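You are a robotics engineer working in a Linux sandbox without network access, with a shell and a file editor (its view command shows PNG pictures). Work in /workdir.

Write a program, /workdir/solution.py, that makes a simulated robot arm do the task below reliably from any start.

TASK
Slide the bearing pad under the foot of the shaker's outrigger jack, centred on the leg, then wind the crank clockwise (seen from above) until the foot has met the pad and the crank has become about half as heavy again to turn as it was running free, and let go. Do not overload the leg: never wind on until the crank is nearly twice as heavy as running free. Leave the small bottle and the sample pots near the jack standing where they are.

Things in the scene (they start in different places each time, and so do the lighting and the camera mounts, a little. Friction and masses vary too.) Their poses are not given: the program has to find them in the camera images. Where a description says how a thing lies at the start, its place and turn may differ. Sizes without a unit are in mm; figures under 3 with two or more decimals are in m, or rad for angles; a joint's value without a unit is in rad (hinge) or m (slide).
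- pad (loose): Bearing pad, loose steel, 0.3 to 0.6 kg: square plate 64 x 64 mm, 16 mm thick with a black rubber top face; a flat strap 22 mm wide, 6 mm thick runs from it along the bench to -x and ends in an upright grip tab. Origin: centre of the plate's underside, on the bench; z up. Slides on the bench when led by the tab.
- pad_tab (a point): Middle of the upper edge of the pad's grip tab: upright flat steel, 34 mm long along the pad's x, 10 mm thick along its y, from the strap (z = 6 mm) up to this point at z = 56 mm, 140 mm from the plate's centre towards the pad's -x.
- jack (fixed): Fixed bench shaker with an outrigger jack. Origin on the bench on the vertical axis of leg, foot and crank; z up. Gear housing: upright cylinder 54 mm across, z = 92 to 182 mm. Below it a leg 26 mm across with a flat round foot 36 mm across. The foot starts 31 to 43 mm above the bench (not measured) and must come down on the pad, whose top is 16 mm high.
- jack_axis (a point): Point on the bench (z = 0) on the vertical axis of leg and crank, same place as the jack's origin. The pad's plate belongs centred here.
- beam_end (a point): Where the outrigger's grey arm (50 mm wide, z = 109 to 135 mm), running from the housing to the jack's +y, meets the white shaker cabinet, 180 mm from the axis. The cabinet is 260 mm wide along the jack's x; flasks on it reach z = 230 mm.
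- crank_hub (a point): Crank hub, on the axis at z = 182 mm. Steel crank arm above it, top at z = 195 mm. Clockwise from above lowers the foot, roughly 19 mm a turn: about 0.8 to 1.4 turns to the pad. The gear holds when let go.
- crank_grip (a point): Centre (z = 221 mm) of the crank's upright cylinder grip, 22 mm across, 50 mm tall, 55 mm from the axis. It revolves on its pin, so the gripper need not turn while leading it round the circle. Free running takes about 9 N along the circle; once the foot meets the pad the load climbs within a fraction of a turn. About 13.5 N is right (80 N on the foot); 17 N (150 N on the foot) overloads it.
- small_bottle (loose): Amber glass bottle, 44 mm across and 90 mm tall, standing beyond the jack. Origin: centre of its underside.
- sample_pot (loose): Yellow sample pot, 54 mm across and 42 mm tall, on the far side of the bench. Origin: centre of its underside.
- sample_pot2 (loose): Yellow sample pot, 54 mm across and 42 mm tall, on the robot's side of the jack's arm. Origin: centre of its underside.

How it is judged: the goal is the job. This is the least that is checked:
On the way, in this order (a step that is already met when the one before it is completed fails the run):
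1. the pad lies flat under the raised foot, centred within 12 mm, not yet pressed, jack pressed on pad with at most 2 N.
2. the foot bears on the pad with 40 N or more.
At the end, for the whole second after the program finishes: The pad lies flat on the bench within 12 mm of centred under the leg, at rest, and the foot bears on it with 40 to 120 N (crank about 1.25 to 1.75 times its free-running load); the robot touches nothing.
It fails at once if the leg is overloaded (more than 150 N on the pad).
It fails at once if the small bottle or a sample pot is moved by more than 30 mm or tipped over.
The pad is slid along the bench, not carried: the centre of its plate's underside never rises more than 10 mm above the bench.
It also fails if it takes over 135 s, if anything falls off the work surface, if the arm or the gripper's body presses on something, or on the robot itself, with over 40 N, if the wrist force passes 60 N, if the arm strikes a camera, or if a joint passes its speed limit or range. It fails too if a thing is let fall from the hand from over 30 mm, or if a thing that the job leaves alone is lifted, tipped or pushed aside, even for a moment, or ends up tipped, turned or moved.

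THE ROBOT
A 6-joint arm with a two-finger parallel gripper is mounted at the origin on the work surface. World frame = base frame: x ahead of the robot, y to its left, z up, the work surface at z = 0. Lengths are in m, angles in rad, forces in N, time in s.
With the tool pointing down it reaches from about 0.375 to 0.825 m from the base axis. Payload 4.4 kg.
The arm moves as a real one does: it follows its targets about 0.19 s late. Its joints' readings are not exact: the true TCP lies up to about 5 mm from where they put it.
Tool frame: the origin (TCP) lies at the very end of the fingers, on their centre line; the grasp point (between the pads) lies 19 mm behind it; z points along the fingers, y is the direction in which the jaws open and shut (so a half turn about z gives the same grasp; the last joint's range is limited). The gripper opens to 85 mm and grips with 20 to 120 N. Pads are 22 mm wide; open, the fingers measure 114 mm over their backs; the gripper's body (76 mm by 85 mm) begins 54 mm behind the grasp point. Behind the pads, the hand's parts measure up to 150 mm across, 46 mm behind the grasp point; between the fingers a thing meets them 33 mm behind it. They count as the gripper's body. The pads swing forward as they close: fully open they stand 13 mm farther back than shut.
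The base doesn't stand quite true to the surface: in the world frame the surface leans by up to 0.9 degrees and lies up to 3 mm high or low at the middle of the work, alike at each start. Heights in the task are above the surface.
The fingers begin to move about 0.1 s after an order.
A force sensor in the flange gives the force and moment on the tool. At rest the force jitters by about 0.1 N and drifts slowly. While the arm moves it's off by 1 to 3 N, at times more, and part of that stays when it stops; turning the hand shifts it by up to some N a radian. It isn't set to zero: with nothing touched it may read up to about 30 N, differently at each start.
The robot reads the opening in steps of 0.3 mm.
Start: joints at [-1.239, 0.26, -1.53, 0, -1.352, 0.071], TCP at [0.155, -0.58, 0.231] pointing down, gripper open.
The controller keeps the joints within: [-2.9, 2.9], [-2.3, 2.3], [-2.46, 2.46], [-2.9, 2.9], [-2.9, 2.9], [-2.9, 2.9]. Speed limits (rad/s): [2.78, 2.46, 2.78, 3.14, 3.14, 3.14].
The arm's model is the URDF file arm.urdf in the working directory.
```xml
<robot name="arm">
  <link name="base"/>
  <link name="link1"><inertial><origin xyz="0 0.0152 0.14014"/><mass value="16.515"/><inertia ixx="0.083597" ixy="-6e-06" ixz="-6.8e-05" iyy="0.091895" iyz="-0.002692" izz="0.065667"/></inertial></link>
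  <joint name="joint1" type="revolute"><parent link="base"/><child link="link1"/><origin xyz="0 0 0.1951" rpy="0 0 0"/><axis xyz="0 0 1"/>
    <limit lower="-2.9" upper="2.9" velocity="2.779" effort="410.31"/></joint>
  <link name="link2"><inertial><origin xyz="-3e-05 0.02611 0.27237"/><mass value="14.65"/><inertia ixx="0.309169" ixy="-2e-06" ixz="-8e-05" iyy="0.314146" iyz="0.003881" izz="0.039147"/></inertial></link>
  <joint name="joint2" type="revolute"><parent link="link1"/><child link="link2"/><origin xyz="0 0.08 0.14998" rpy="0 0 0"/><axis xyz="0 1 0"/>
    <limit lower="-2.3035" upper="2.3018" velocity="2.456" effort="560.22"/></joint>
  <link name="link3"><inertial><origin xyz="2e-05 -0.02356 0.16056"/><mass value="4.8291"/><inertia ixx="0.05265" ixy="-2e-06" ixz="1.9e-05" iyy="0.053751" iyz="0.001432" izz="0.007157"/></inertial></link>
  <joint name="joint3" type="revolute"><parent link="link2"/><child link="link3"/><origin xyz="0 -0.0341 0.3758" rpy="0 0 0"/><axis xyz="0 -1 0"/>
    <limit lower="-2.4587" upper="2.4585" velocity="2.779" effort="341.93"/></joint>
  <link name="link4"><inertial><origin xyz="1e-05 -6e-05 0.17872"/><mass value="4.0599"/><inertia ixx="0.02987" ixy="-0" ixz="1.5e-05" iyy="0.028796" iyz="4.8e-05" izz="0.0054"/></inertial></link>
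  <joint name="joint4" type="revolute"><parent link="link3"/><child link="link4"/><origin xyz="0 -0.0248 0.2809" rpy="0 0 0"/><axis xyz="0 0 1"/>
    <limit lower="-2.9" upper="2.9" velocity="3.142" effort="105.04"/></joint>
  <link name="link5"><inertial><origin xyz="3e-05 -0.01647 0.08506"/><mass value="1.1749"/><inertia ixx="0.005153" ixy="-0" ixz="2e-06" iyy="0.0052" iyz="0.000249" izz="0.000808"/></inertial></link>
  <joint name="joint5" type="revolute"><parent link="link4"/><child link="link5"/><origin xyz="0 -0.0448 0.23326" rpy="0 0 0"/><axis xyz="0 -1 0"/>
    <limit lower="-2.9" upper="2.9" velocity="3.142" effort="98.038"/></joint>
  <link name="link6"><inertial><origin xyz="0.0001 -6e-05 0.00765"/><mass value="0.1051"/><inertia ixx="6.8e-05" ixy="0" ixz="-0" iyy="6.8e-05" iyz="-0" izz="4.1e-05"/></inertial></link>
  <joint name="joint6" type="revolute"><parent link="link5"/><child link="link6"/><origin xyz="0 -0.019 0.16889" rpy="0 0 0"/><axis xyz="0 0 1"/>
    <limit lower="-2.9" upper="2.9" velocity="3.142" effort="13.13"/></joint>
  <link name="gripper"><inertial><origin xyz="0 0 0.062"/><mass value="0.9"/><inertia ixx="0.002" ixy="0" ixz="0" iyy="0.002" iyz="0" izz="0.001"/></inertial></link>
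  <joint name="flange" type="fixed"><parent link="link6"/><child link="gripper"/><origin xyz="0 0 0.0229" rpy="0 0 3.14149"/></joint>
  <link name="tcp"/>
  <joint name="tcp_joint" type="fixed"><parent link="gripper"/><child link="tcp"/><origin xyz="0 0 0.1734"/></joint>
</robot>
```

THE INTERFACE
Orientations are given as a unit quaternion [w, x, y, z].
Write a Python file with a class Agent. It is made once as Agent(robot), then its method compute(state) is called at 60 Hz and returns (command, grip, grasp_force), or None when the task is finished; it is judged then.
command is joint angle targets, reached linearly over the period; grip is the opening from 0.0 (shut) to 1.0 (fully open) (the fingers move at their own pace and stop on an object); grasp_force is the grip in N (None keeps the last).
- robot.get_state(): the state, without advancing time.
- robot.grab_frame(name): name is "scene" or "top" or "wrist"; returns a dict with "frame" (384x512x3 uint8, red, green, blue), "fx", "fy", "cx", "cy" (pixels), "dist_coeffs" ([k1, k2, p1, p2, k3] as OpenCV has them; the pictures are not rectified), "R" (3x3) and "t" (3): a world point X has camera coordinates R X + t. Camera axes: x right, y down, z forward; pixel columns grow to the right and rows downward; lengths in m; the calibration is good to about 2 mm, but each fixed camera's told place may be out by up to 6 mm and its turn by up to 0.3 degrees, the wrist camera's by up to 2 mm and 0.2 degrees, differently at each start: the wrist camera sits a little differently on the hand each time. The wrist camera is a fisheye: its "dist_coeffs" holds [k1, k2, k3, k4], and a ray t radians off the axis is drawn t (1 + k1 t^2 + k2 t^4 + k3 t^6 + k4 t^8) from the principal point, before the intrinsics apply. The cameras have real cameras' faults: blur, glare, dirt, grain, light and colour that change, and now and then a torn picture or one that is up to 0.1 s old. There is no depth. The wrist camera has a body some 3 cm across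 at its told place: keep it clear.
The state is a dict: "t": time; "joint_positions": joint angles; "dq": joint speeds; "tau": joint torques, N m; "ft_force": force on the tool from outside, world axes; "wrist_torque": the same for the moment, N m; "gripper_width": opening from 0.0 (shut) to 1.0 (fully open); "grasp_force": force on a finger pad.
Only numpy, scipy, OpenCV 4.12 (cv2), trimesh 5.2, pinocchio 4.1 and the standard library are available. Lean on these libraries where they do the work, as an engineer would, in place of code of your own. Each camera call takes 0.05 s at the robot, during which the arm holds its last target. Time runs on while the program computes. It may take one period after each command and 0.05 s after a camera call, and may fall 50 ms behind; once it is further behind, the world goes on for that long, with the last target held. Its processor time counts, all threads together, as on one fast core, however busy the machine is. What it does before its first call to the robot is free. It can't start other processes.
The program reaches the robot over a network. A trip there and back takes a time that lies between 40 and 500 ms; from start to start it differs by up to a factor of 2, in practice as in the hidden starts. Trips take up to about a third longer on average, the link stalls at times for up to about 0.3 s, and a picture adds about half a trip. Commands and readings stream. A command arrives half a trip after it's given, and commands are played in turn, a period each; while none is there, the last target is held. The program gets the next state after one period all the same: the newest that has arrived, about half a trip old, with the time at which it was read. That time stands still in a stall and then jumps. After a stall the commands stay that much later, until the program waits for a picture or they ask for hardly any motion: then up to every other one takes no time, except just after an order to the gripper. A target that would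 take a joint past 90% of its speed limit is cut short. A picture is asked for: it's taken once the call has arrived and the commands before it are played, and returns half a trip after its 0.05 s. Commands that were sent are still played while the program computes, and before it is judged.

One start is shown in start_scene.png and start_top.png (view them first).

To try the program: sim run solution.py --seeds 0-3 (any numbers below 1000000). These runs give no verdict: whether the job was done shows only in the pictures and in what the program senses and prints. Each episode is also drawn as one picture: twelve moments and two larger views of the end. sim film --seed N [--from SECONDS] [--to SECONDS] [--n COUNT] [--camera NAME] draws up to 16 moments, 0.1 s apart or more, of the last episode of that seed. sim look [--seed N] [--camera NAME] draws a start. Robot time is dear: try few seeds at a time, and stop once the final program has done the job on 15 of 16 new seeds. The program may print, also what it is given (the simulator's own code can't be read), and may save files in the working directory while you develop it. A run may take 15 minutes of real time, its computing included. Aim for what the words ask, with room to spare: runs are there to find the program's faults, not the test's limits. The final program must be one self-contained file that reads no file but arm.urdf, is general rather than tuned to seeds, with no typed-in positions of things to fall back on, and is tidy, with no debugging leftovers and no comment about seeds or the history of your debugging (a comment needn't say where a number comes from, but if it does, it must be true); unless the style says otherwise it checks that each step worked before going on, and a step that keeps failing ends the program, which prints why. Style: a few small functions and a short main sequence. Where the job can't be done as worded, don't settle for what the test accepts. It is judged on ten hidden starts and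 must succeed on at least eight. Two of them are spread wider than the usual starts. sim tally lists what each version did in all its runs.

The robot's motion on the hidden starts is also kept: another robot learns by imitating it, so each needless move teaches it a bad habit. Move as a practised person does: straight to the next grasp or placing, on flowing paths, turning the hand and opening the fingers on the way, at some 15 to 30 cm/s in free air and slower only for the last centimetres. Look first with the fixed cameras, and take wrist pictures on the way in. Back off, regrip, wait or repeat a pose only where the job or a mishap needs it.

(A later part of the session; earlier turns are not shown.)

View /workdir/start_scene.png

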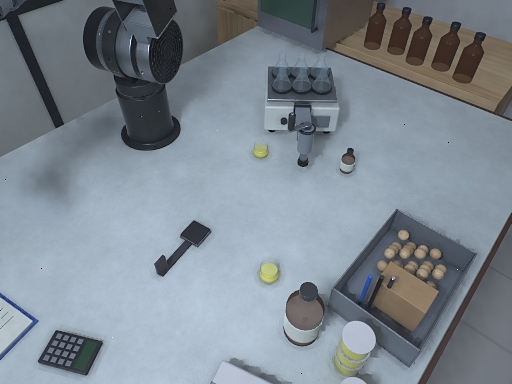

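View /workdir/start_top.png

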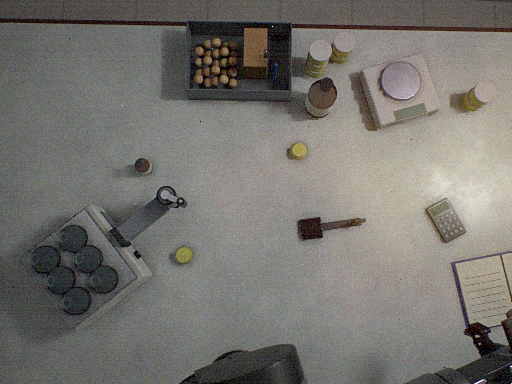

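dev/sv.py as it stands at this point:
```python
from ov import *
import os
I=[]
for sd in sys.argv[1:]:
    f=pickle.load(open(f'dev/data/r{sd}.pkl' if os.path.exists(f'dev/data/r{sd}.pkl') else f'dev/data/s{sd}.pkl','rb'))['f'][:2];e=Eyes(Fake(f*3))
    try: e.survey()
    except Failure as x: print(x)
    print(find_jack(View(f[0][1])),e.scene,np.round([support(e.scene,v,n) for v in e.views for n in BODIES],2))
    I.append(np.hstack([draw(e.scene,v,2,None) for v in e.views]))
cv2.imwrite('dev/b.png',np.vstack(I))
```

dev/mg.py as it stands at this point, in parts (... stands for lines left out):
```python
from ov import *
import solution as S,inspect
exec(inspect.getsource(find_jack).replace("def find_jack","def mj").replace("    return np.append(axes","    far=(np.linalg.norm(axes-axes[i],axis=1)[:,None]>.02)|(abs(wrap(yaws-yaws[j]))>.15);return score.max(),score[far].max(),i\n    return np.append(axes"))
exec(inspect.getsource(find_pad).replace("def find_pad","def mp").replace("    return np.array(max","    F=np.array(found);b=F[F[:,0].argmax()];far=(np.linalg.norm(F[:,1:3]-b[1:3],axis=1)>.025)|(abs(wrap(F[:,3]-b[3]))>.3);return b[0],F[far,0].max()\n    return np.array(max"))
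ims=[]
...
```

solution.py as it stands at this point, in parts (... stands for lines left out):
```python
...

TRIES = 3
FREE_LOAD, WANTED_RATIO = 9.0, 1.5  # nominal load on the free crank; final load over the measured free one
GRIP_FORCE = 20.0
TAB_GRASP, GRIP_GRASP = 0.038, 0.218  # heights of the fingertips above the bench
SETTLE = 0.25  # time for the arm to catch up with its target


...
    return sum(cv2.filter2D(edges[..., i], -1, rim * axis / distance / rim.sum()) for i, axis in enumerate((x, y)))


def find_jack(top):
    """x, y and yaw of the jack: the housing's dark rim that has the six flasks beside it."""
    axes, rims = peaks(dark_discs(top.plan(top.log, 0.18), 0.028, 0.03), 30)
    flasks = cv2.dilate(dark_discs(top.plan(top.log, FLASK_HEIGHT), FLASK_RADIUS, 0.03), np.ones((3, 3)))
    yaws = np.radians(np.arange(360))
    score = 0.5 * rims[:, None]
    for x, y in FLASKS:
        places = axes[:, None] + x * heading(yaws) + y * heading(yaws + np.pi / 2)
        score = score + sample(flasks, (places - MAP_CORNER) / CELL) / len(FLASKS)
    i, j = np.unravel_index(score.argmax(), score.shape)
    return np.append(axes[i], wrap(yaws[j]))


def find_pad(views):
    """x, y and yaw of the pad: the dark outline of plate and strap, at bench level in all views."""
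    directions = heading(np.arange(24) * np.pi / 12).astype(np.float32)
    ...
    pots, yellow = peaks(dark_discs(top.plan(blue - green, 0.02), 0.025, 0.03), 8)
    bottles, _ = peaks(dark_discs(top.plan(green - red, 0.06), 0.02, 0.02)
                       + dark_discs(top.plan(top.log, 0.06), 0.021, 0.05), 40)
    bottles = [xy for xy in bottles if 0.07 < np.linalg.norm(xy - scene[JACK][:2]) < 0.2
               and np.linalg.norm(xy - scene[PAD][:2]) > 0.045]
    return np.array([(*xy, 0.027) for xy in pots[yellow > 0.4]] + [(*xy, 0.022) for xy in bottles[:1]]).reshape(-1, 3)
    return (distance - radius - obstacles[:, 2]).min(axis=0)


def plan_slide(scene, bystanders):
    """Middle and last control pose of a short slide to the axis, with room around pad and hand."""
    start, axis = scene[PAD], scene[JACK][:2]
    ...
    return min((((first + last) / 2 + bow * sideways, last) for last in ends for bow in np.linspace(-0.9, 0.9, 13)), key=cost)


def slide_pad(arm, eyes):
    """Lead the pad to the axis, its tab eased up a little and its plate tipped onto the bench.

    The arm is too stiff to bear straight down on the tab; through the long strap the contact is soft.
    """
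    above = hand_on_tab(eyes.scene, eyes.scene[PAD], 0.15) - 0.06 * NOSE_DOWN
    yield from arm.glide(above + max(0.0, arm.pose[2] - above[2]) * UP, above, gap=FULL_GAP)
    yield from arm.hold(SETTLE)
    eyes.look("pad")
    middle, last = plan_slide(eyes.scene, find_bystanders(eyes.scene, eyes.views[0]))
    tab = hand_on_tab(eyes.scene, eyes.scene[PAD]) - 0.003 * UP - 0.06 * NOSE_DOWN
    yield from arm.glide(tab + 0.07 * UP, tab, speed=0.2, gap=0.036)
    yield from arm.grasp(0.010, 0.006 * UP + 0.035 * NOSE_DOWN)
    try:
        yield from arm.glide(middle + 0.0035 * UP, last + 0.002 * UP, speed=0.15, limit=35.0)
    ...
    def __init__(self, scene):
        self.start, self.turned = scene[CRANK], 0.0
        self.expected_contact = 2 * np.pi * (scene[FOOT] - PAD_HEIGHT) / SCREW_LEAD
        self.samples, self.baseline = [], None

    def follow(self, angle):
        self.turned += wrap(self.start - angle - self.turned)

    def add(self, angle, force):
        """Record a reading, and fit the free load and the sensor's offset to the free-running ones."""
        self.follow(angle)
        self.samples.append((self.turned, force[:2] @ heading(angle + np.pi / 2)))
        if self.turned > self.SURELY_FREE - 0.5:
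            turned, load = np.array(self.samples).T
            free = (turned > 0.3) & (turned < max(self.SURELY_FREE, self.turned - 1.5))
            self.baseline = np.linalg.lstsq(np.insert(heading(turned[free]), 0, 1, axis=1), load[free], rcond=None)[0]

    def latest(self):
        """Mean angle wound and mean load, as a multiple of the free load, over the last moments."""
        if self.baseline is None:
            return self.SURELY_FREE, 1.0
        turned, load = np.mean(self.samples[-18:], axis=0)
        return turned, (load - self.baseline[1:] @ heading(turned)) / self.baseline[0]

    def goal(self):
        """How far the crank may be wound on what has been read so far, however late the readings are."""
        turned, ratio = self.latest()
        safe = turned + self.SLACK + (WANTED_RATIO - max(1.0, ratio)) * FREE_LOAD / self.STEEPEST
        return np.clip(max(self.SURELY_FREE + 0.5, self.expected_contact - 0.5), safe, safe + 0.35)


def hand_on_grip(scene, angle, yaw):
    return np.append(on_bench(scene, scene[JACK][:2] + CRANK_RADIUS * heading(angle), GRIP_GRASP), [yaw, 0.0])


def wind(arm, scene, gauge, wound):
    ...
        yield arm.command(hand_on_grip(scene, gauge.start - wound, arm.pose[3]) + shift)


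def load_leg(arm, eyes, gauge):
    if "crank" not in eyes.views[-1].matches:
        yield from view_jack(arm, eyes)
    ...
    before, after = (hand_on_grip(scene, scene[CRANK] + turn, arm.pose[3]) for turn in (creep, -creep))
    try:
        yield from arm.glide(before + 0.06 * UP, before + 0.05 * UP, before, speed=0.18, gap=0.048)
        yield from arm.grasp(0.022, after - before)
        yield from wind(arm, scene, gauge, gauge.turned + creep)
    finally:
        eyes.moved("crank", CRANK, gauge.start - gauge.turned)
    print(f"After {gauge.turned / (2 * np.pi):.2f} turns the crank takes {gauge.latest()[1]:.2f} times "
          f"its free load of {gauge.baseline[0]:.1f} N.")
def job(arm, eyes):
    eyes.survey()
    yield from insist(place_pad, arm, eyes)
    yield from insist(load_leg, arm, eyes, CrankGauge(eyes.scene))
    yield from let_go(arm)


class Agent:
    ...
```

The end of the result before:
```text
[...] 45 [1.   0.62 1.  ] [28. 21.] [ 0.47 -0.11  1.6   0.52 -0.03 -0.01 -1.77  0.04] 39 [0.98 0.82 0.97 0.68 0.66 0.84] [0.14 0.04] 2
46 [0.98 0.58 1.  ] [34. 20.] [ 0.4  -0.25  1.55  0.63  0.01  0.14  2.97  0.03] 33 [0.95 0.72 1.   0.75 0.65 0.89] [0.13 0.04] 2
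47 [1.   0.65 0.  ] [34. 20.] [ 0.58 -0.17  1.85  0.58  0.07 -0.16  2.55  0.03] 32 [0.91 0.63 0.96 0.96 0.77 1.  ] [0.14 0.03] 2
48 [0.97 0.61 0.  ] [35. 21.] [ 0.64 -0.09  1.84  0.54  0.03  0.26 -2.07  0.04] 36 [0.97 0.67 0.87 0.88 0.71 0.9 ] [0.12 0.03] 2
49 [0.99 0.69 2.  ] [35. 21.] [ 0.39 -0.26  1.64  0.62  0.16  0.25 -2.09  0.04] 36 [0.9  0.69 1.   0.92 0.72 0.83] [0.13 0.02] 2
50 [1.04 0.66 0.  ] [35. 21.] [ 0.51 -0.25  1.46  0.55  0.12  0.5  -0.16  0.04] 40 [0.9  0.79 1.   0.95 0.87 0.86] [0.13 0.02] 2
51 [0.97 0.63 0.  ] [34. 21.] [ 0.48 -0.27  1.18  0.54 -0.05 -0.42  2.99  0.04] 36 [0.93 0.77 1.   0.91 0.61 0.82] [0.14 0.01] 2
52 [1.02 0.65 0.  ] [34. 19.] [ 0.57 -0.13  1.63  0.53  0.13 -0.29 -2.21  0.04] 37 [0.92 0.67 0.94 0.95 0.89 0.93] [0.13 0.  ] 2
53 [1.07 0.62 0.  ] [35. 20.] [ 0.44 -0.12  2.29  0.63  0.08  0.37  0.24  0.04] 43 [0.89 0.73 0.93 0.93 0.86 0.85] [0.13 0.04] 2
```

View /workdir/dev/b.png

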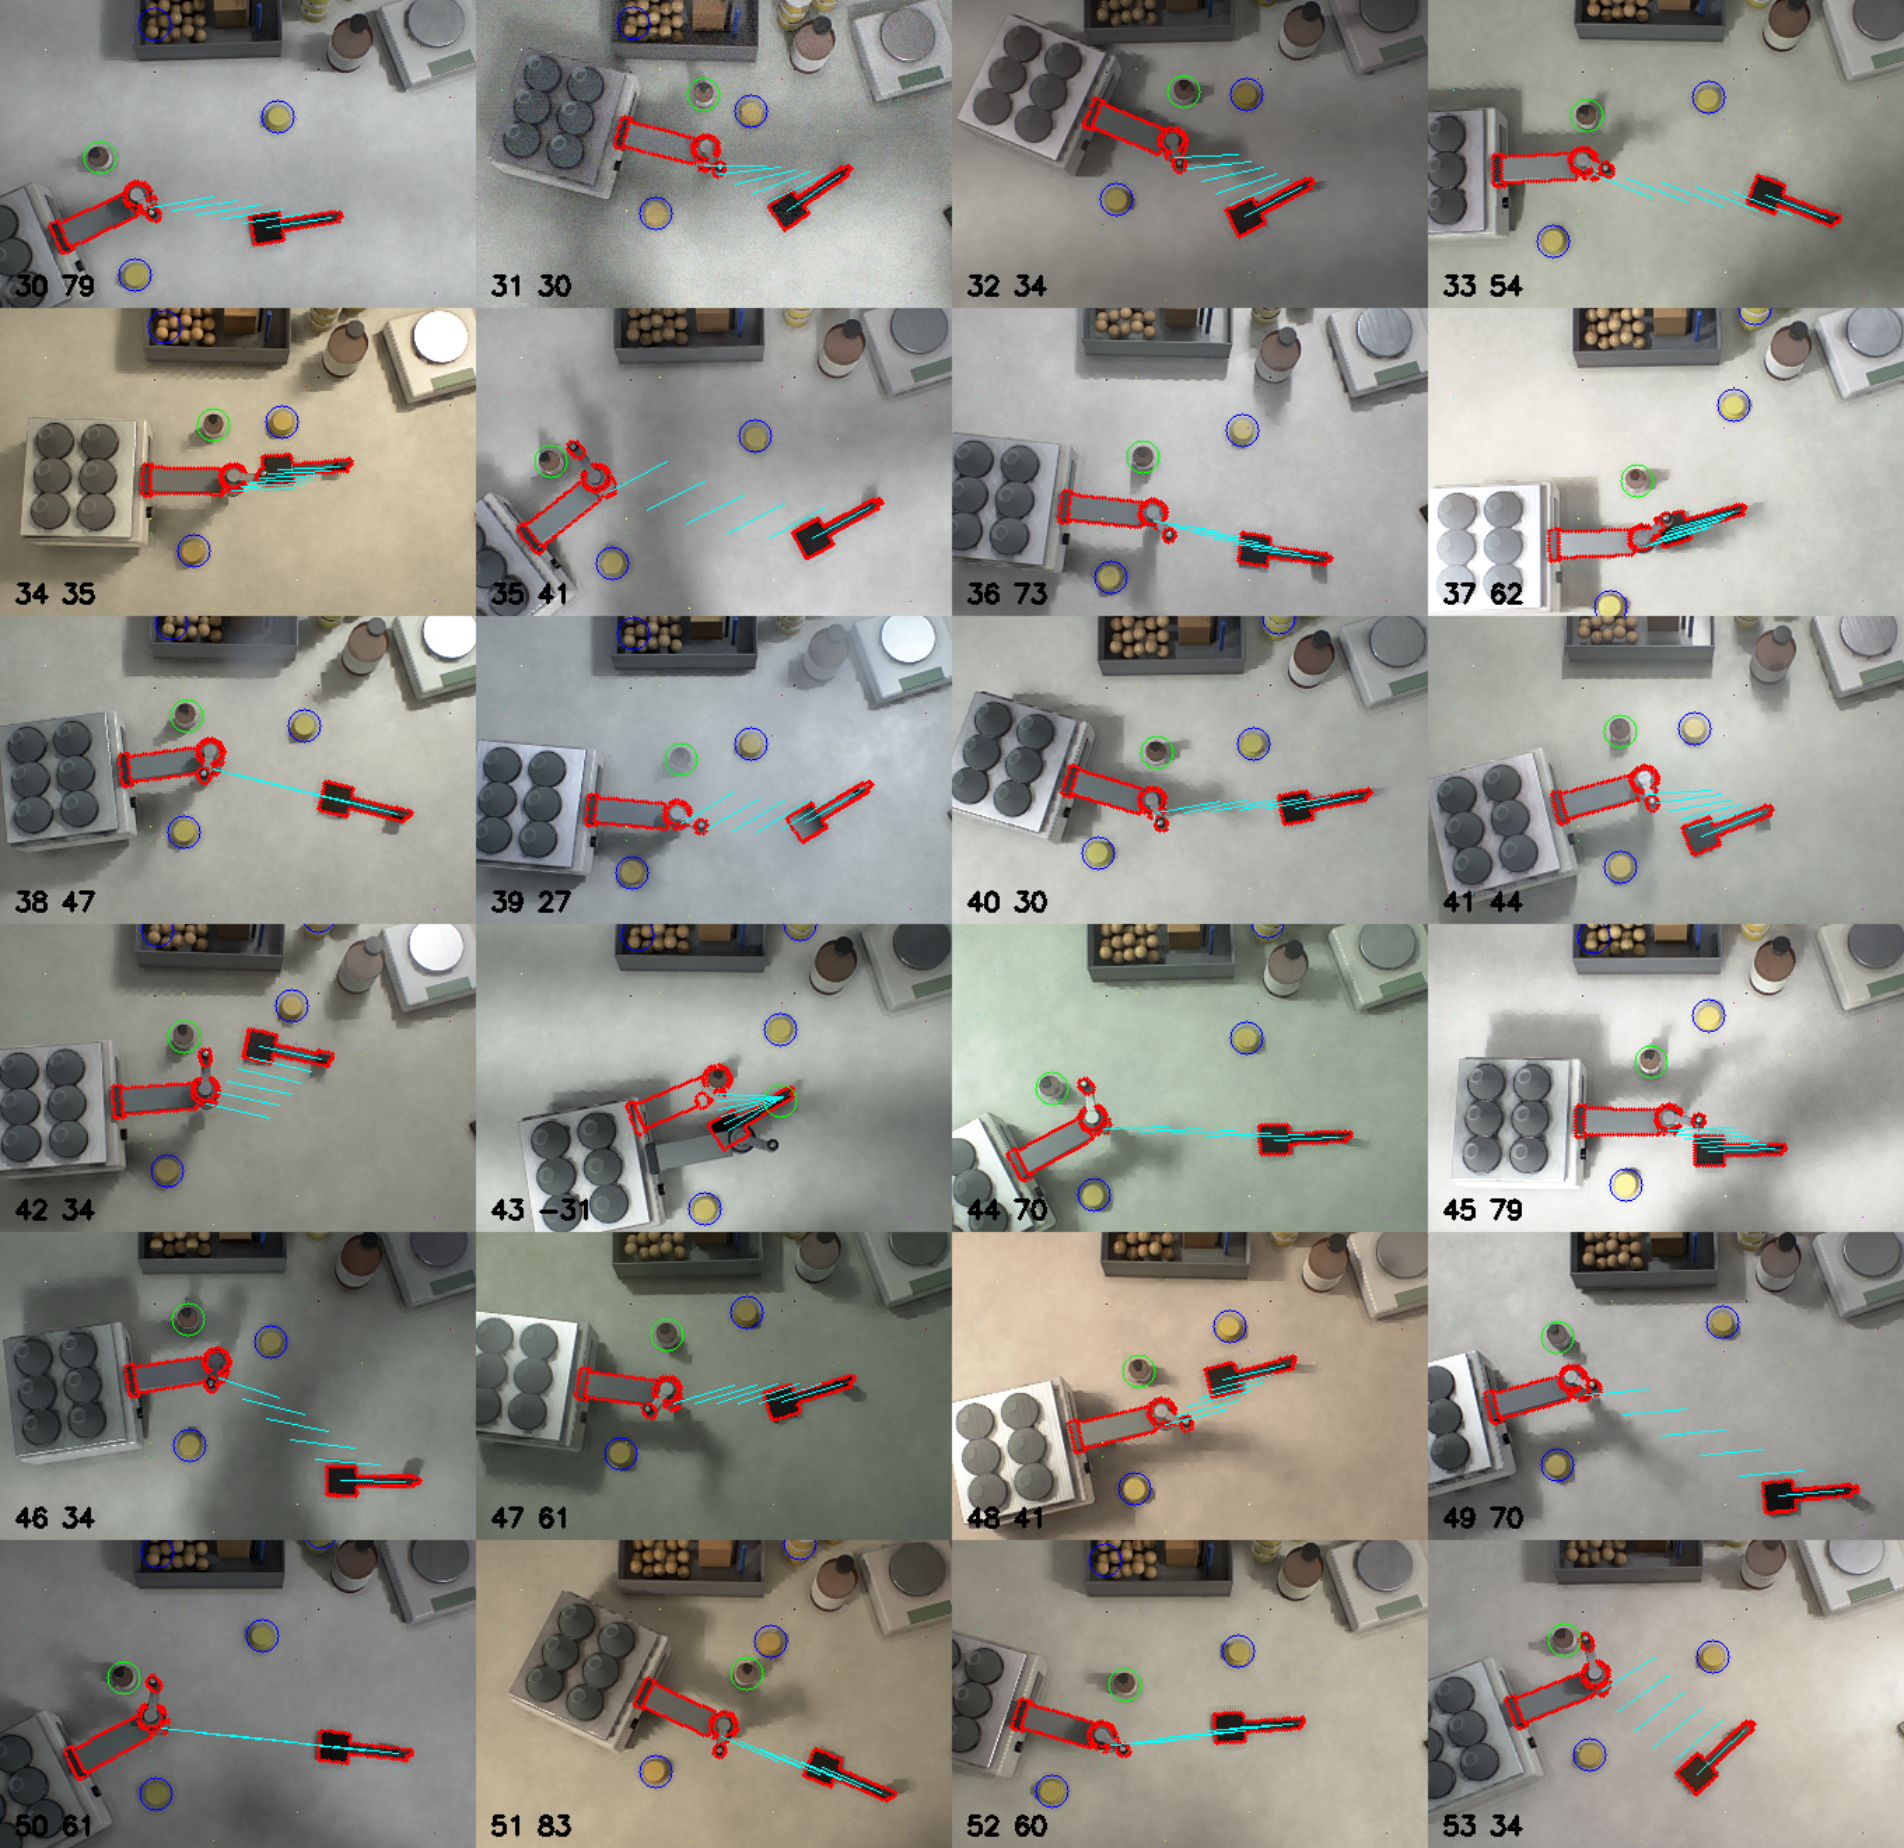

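```bash
cd /workdir; python - <<'E'
s=open('solution.py').read()
def swap(a,b,new):
    global s
    i=s.index(a);j=s.index(b,i);s=s[:i]+new+s[j:]
swap("def find_jack","def find_pad",'''def find_jack(top):
    """x, y and yaw of the jack: the pose that best explains six flasks and the housing's dark rim."""
    rims = cv2.dilate(dark_discs(top.plan(top.log, 0.18), 0.028, 0.03), np.ones((3, 3)))
    flasks = dark_discs(top.plan(top.log, FLASK_HEIGHT), FLASK_RADIUS, 0.03)
    yaws = np.radians(np.arange(-180, 180))
    offsets = np.array([x * heading(yaws) + y * heading(yaws + np.pi / 2) for x, y in FLASKS])
    axes = np.vstack([place - offsets for place in peaks(flasks, 20)[0]])
    score = 0.5 * sample(rims, (axes - MAP_CORNER) / CELL)
    score += np.mean([sample(flasks, (axes + offset - MAP_CORNER) / CELL) for offset in offsets], axis=0)
    i, j = np.unravel_index(score.argmax(), score.shape)
    return np.append(axes[i, j], yaws[j])


''')
swap("    bottles = [xy for","# ------",'''    axis, beyond = scene[JACK][:2], heading(scene[JACK][2])
    bottles = [xy for xy in bottles if (xy - axis) @ beyond > 0.06 and np.linalg.norm(xy - axis) < 0.22
               and np.linalg.norm(xy - scene[PAD][:2]) > 0.045]
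    found = [(*xy, 0.027) for xy in pots[yellow > 0.4]] + [(*xy, 0.022) for xy in bottles[:1]]
    return np.reshape(found, (-1, 3))


''')
swap("def plan_slide","def slide_pad",'''def jack_discs(scene):
    axis = scene[JACK][:2]
    outrigger = axis + np.outer(np.linspace(0, 0.18, 5), heading(scene[JACK][2] + np.pi / 2))
    return np.array([(*xy, 0.027) for xy in outrigger] + [(*(axis + CRANK_RADIUS * heading(scene[CRANK])), 0.011)])


def route_cost(controls, *pairs):
    """Cost of a curve's length and turn, of leaving the easy reach, and of (discs, obstacles) pairs coming close."""
    poses = bezier(*controls)(np.linspace(0, 1, 20))
    gaps = np.hstack([clearances(poses, *pair) for pair in pairs])
    tightness = np.maximum(0, np.minimum(gaps[0], 0.025) - gaps.min(axis=0))
    overreach = np.maximum(0, abs(np.linalg.norm(poses[:, :2], axis=1) - 0.6) - 0.21)
    length, turn = np.linalg.norm(np.diff(poses[:, :2], axis=0), axis=1).sum(), np.ptp(poses[:, 3])
    return length + 0.12 * turn + 0.1 * turn ** 2 + 1500 * tightness @ tightness + 25 * overreach @ overreach


def plan_approach(scene, first, last):
    """Control poses of a flight that comes down to the last pose, curving only if the jack is in the way."""
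    corner = last + max(0.0, first[2] - last[2]) * UP
    routes = [(corner + back * np.append(heading(last[3]), np.zeros(3)), last) for back in (0, 0.05, 0.1, 0.15)]
    return min(routes, key=lambda route: route_cost((first, *route), (HAND_DISCS, jack_discs(scene))))


def plan_slide(scene, bystanders):
    """Control poses of a short slide to the axis, with room around pad and hand."""
    start, axis = scene[PAD], scene[JACK][:2]
    first = hand_on_tab(scene, start)
    sideways = np.array([start[1] - axis[1], axis[0] - start[0], 0, 0, 0])
    ends = [hand_on_tab(scene, np.append(axis, start[2] + turn)) for turn in np.linspace(-1.05, 1.05, 15)]
    routes = [((first + last) / 2 + bow * sideways, last) for last in ends for bow in np.linspace(-0.9, 0.9, 13)]
    pairs = (LOW_DISCS, bystanders), (HAND_DISCS, jack_discs(scene))
    return min(routes, key=lambda route: route_cost((first, *route), *pairs))


''')
s=s.replace("arm.glide(above + max(0.0, arm.pose[2] - above[2]) * UP, above, gap","arm.glide(*plan_approach(eyes.scene, arm.pose, above), gap")
swap("        self.samples, self.baseline = [], None","    def goal",'''        self.samples, self.baseline = [], None
        self.centre, self.time = None, 0.0

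    @property
    def angle(self):
        return self.start - self.turned

    def follow(self, angle):
        self.turned += wrap(self.angle - angle)

    def read(self, arm):
        """Take in the new readings, and fit the free load and the sensor's offset to the free-running ones."""
        for reading in arm.readings[-120:]:
            if reading.time > self.time and reading.gap < GRIP_WIDTH + 0.001:
                x, y, _ = reading.place - self.centre
                self.follow(np.arctan2(y, x))
                self.samples.append((self.turned, (reading.force - arm.unloaded)[:2] @ heading(self.angle + np.pi / 2)))
        self.time = arm.reading.time
        if self.turned > self.SURELY_FREE - 0.5:
            turned, load = np.array(self.samples).T
            free = (turned > 0.3) & (turned < max(self.SURELY_FREE, self.turned - 1.5))
            self.baseline = np.linalg.lstsq(np.insert(heading(turned[free]), 0, 1, axis=1), load[free], rcond=None)[0]

    def latest(self):
        """Angle wound and load, as a multiple of the free load, over the last moments."""
        if self.baseline is None:
            return self.SURELY_FREE, 1.0
        turned, load = np.median(self.samples[-18:], axis=0)
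        return turned, (load - self.baseline[1:] @ heading(turned)) / self.baseline[0]

''')
swap("def wind","def load_leg",'''def check_crank(arm, gauge, deadline):
    if arm.reading.gap < GRIP_WIDTH - 0.005:
        raise Failure("the crank's grip slipped from the fingers")
    if np.linalg.norm(arm.force()) > 48 or arm.reading.time > deadline:
        raise Failure("the crank binds")
    if gauge.turned > 3.8 * np.pi:
        raise Failure("the crank does not get heavier")


def wind(arm, scene, gauge, wound):
    """Lead the grip round until the load is right, shifting the circle to shed sideways force."""
    axis = on_bench(scene, scene[JACK][:2], GRIP_GRASP)
    shift, rate, heavy = np.zeros(5), 0.1, False
    gauge.time, deadline = arm.reading.time, arm.reading.time + 35
    while rate > 0 or not heavy:
        gauge.centre = axis + shift[:3]
        gauge.read(arm)
        check_crank(arm, gauge, deadline)
        force, outward = arm.force(), heading(gauge.angle)
        if not arm.lead.loaded and np.linalg.norm(force) > 8:
            arm.take_load()
        shift[:3] += 4e-5 * PERIOD * np.append(force[:2] @ outward * outward, force[2])
        heavy = heavy or gauge.latest()[1] > WANTED_RATIO - 0.08  # the commands under way add the rest
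        wanted = 0.0 if heavy else np.clip((gauge.goal() - wound) / 0.3, 0, 1.1 if arm.lead.loaded else 0.15)
        rate = np.clip(wanted, rate - 3 * PERIOD, rate + 1.2 * PERIOD)
        wound += rate * PERIOD
        yield arm.command(hand_on_grip(scene, gauge.start - wound, arm.pose[3]) + shift)


''')
swap('        eyes.moved("crank", CRANK, gauge','# ------','''        eyes.moved("crank", CRANK, gauge.angle)


def confirm_load(arm, gauge):
    """Check that the fingers have let go, and what the crank took just before they did."""
    gauge.read(arm)
    turned, ratio = gauge.latest()
    print(f"After {turned / (2 * np.pi):.2f} turns the crank took {ratio:.2f} times its free {gauge.baseline[0]:.1f} N.")
    if arm.reading.gap < GRIP_WIDTH + 0.002:
        raise Failure("the fingers have not let go")
    if abs(ratio - WANTED_RATIO) > 0.2:
        raise Failure("the leg's load is not right")


''')
s=s.replace('''    yield from insist(load_leg, arm, eyes, CrankGauge(eyes.scene))
    yield from let_go(arm)
''','''    gauge = CrankGauge(eyes.scene)
    yield from insist(load_leg, arm, eyes, gauge)
    yield from let_go(arm)
    confirm_load(arm, gauge)
''')
s=s.replace("grasp(0.022,","grasp(GRIP_WIDTH,").replace("grasp(0.010,","grasp(TAB_WIDTH,").replace("GRIP_FORCE = 20.0\n","GRIP_FORCE = 20.0\nTAB_WIDTH, GRIP_WIDTH = 0.010, 0.022\n")
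s='''"""Slide the bearing pad under the jack's foot, then wind the crank until it is half as heavy again.

The fixed cameras find pad and jack; a solid model of both is fitted to the edges in their pictures and
in one wrist picture before each grasp. The load on the crank is read from the wrist's force sensor.
"""
'''+s
open('solution.py','w').write(s)
m=open('dev/mg.py').read()
m=m.replace("np.linalg.norm(axes-axes[i],axis=1)[:,None]","np.linalg.norm(axes-axes[i,j],axis=2)")
open('dev/mg.py','w').write(m)
E
python dev/mg.py | awk '{print}' | cut -c1-190; python dev/sv.py 43 37
```

View /workdir/dev/b.png

```text
0 [0.9  0.63 6.  ] [30. 20.] [ 0.54 -0.06  2.19  0.56 -0.05 -0.38  2.92  0.03] 35 [0.98 0.65 0.67 0.84 0.62 0.86] [0.12 0.05] 2
1 [ 0.85  0.54 34.  ] [32. 19.] [ 0.51 -0.04  2.21  0.62  0.12  0.23 -0.73  0.04] 40 [0.98 0.74 0.93 0.85 0.56 0.94] [0.13 0.02] 2
2 [ 1.08  0.76 26.  ] [35. 23.] [ 0.5  -0.32  1.15  0.59  0.02 -0.33 -2.45  0.04] 37 [0.98 0.77 0.79 0.94 0.78 0.9 ] [0.12 0.03] 2
3 [ 1.    0.62 22.  ] [35. 21.] [ 0.49 -0.24  2.    0.58  0.02  0.12  0.02  0.04] 42 [0.93 0.72 0.73 0.94 0.77 0.87] [0.13 0.02] 2
4 [ 1.08  0.7  27.  ] [35. 19.] [ 0.52 -0.16  2.23  0.57 -0.   -0.37 -2.52  0.04] 35 [0.92 0.69 0.86 1.   0.85 1.  ] [0.13 0.03] 2
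5 [ 1.03  0.68 23.  ] [36. 23.] [ 0.43 -0.2   1.24  0.56  0.05 -0.07  0.01  0.04] 45 [1.   0.79 0.9  0.96 0.61 0.83] [0.12 0.02] 2
6 [1.03 0.68 1.  ] [34. 20.] [ 0.48 -0.17  1.93  0.59 -0.05 -0.13  2.49  0.03] 31 [0.95 0.66 0.86 0.98 0.8  0.9 ] [0.14 0.  ] 2
7 [ 1.01  0.67 33.  ] [35. 23.] [ 0.47 -0.16  1.74  0.57  0.19 -0.04 -0.94  0.04] 40 [0.97 0.8  0.9  0.95 0.66 0.88] [0.12 0.01] 2
8 [ 1.07  0.71 20.  ] [37. 23.] [ 0.53 -0.25  1.03  0.5   0.08  0.2  -3.01  0.03] 32 [0.99 0.72 0.93 0.89 0.72 0.86] [0.12 0.01] 2
9 [ 0.92  0.62 33.  ] [30. 20.] [ 0.68 -0.1   1.51  0.68 -0.06 -0.03 -2.63  0.04] 37 [0.98 0.74 0.85 0.88 0.68 0.83] [0.12 0.  ] 2
10 [ 0.98  0.57 13.  ] [33. 21.] [ 0.46 -0.05  1.83  0.58 -0.02 -0.27 -2.03  0.04] 39 [0.98 0.76 1.   0.72 0.6  0.8 ] [0.13 0.03] 2
11 [ 0.85  0.54 33.  ] [33. 20.] [ 0.52 -0.13  1.95  0.41 -0.01 -0.42 -0.72  0.04] 42 [0.99 0.73 0.87 0.98 0.87 0.74] [0.13 0.04] 2
12 [ 1.09  0.77 12.  ] [36. 22.] [ 0.63 -0.08  1.9   0.54  0.04 -0.23 -1.34  0.04] 40 [0.93 0.69 0.9  0.92 0.79 0.9 ] [0.13 0.01] 2
13 [ 1.04  0.71 26.  ] [35. 21.] [ 0.6  -0.12  2.1   0.61 -0.01 -0.25 -0.27  0.04] 43 [0.99 0.71 0.97 0.91 0.67 0.86] [0.14 0.  ] 2
14 [ 1.06  0.76 26.  ] [35. 21.] [ 0.56 -0.18  1.76  0.51 -0.03  0.29 -2.    0.04] 36 [0.93 0.71 0.9  0.98 0.87 1.  ] [0.12 0.04] 2
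15 [ 0.98  0.68 38.  ] [36. 21.] [ 0.48 -0.06  2.02  0.55  0.16 -0.26 -2.26  0.04] 37 [0.89 0.62 0.97 0.99 0.83 0.93] [0.14 0.03] 2
20 [ 0.98  0.64 32.  ] [36. 21.] [ 0.52 -0.32  1.85  0.58  0.04 -0.08 -1.43  0.04] 37 [0.97 0.71 0.77 0.82 0.68 0.93] [0.13 0.02] 2
21 [1.01 0.7  7.  ] [34. 20.] [ 0.59 -0.13  2.17  0.59 -0.   -0.3  -2.52  0.04] 36 [0.96 0.63 0.9  0.98 0.67 1.  ] [0.14 0.06] 2
22 [ 0.96  0.64 12.  ] [33. 20.] [ 0.49 -0.15  1.42  0.57  0.11  0.25 -1.29  0.04] 38 [0.92 0.67 1.   0.96 0.82 0.77] [0.12 0.03] 2
23 [ 1.04  0.71 27.  ] [35. 19.] [ 0.57 -0.14  2.24  0.51  0.15 -0.16 -2.5   0.04] 36 [0.89 0.63 1.   0.95 0.84 1.  ] [0.13 0.  ] 2
30 [ 1.   0.7 39. ] [35. 20.] [ 0.48 -0.09  1.71  0.54  0.16  0.41 -2.44  0.03] 34 [0.97 0.68 1.   0.93 0.8  1.  ] [0.14 0.05] 2
31 [0.93 0.58 5.  ] [32. 20.] [ 0.53 -0.21  2.19  0.63 -0.03 -0.23 -2.66  0.04] 35 [0.95 0.68 0.7  0.96 0.76 0.9 ] [0.15 0.04] 2
32 [ 1.    0.67 33.  ] [34. 20.] [ 0.47 -0.15  2.04  0.6   0.   -0.42 -2.9   0.04] 36 [0.9  0.81 0.97 0.93 0.73 0.93] [0.13 0.03] 2
33 [ 1.    0.66 10.  ] [33. 19.] [ 0.53 -0.24  1.21  0.57  0.14  0.07 -2.    0.04] 37 [0.95 0.86 0.97 0.87 0.69 0.9 ] [0.12 0.  ] 2
34 [1.07 0.72 5.  ] [34. 23.] [ 0.62 -0.12  1.66  0.57 -0.02 -0.   -1.65  0.04] 38 [0.98 0.72 0.76 0.98 0.84 0.93] [0.14 0.04] 2
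35 [ 1.02  0.64 12.  ] [35. 19.] [ 0.47 -0.24  2.05  0.58  0.2   0.68  0.57  0.04] 41 [0.93 0.88 0.87 0.95 0.73 0.8 ] [0.12 0.06] 2
36 [1.01 0.65 5.  ] [35. 22.] [ 0.44 -0.19  1.45  0.5   0.02 -0.09 -2.54  0.04] 36 [0.9  0.72 1.   1.   0.72 0.9 ] [0.13 0.04] 2
37 [0.91 0.59 4.  ] [34. 23.] [ 0.5  -0.02  1.83  0.46  0.04  0.02 -0.98  0.04] 41 [0.99 0.82 0.58 0.95 0.75 0.83] [0.14 0.01] 2
38 [ 1.    0.67 45.  ] [30. 20.] [ 0.55 -0.23  1.34  0.62  0.04  0.15  2.97  0.03] 33 [0.94 0.84 0.83 0.97 0.82 1.  ] [0.12 0.04] 2
39 [ 0.96  0.72 18.  ] [32. 21.] [ 0.52 -0.24  2.1   0.52  0.03 -0.1  -2.15  0.04] 37 [0.91 0.62 1.   0.98 0.69 0.97] [0.14 0.01] 2
40 [ 0.98  0.65 16.  ] [30. 18.] [ 0.56 -0.24  1.74  0.55  0.06 -0.29 -2.78  0.04] 37 [0.98 0.66 1.   0.93 0.61 0.89] [0.12 0.04] 2
41 [ 0.94  0.7  12.  ] [32. 19.] [ 0.47 -0.11  1.93  0.56  0.01  0.26 -2.85  0.03] 34 [0.88 0.69 0.88 0.99 0.88 0.96] [0.14 0.02] 2
42 [ 1.06  0.7  10.  ] [34. 20.] [ 0.7  -0.1   1.39  0.56  0.02  0.11  0.02  0.04] 43 [0.94 0.78 0.93 0.97 0.85 0.97] [0.15 0.04] 2
43 [ 0.87  0.7  26.  ] [29. 23.] [ 0.52 -0.06  2.13  0.48 -0.08  0.21 -1.87  0.04] 38 [0.99 0.82 0.9  0.81 0.56 0.87] [0.15 0.02] 2
44 [ 1.    0.66 10.  ] [34. 20.] [ 0.5  -0.21  1.59  0.54  0.16  0.48  0.11  0.04] 41 [0.93 0.68 1.   0.97 0.73 0.59] [0.13 0.05] 2
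45 [0.99 0.66 0.  ] [28. 21.] [ 0.47 -0.11  1.6   0.52 -0.03 -0.01 -1.77  0.04] 39 [0.98 0.82 0.97 0.68 0.66 0.84] [0.14 0.04] 2
46 [ 0.97  0.63 32.  ] [34. 20.] [ 0.4  -0.25  1.55  0.63  0.01  0.14  2.97  0.03] 33 [0.95 0.72 1.   0.76 0.66 0.93] [0.13 0.04] 2
47 [0.98 0.67 6.  ] [34. 20.] [ 0.58 -0.17  1.85  0.58  0.07 -0.16  2.55  0.03] 32 [0.92 0.63 0.96 0.96 0.77 1.  ] [0.14 0.03] 2
48 [ 1.    0.66 39.  ] [35. 21.] [ 0.64 -0.09  1.84  0.54  0.03  0.26 -2.07  0.04] 36 [0.97 0.67 0.87 0.88 0.71 0.9 ] [0.12 0.03] 2
49 [0.97 0.68 4.  ] [35. 21.] [ 0.39 -0.26  1.64  0.62  0.16  0.25 -2.09  0.04] 36 [0.9  0.69 1.   0.92 0.72 0.83] [0.13 0.02] 2
50 [ 1.03  0.71 13.  ] [35. 21.] [ 0.51 -0.25  1.46  0.55  0.12  0.5  -0.16  0.04] 40 [0.9  0.79 1.   0.95 0.87 0.86] [0.13 0.02] 2
51 [0.96 0.58 0.  ] [34. 21.] [ 0.48 -0.27  1.18  0.54 -0.05 -0.42  2.99  0.04] 36 [0.93 0.76 1.   0.91 0.61 0.82] [0.14 0.01] 2
52 [1.01 0.64 5.  ] [34. 19.] [ 0.57 -0.13  1.63  0.53  0.13 -0.29 -2.21  0.04] 37 [0.92 0.67 0.94 0.95 0.89 0.93] [0.13 0.  ] 2
53 [1.05 0.71 5.  ] [35. 20.] [ 0.44 -0.12  2.29  0.63  0.08  0.37  0.24  0.04] 43 [0.89 0.73 0.93 0.93 0.86 0.85] [0.13 0.04] 2
[ 0.48  -0.084  0.209] [-0.002 -0.005 -0.006  0.515 -0.06   2.135  0.48  -0.082  0.213 -1.866  0.038] [0.99 0.82 0.9  0.   0.81 0.56 0.87 1.  ]
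[0.465 0.032 0.017] [-0.003 -0.005 -0.007  0.502 -0.023  1.835  0.464  0.037  0.02  -0.985  0.041] [0.99 0.82 0.58 0.   0.95 0.75 0.83 0.95]
```

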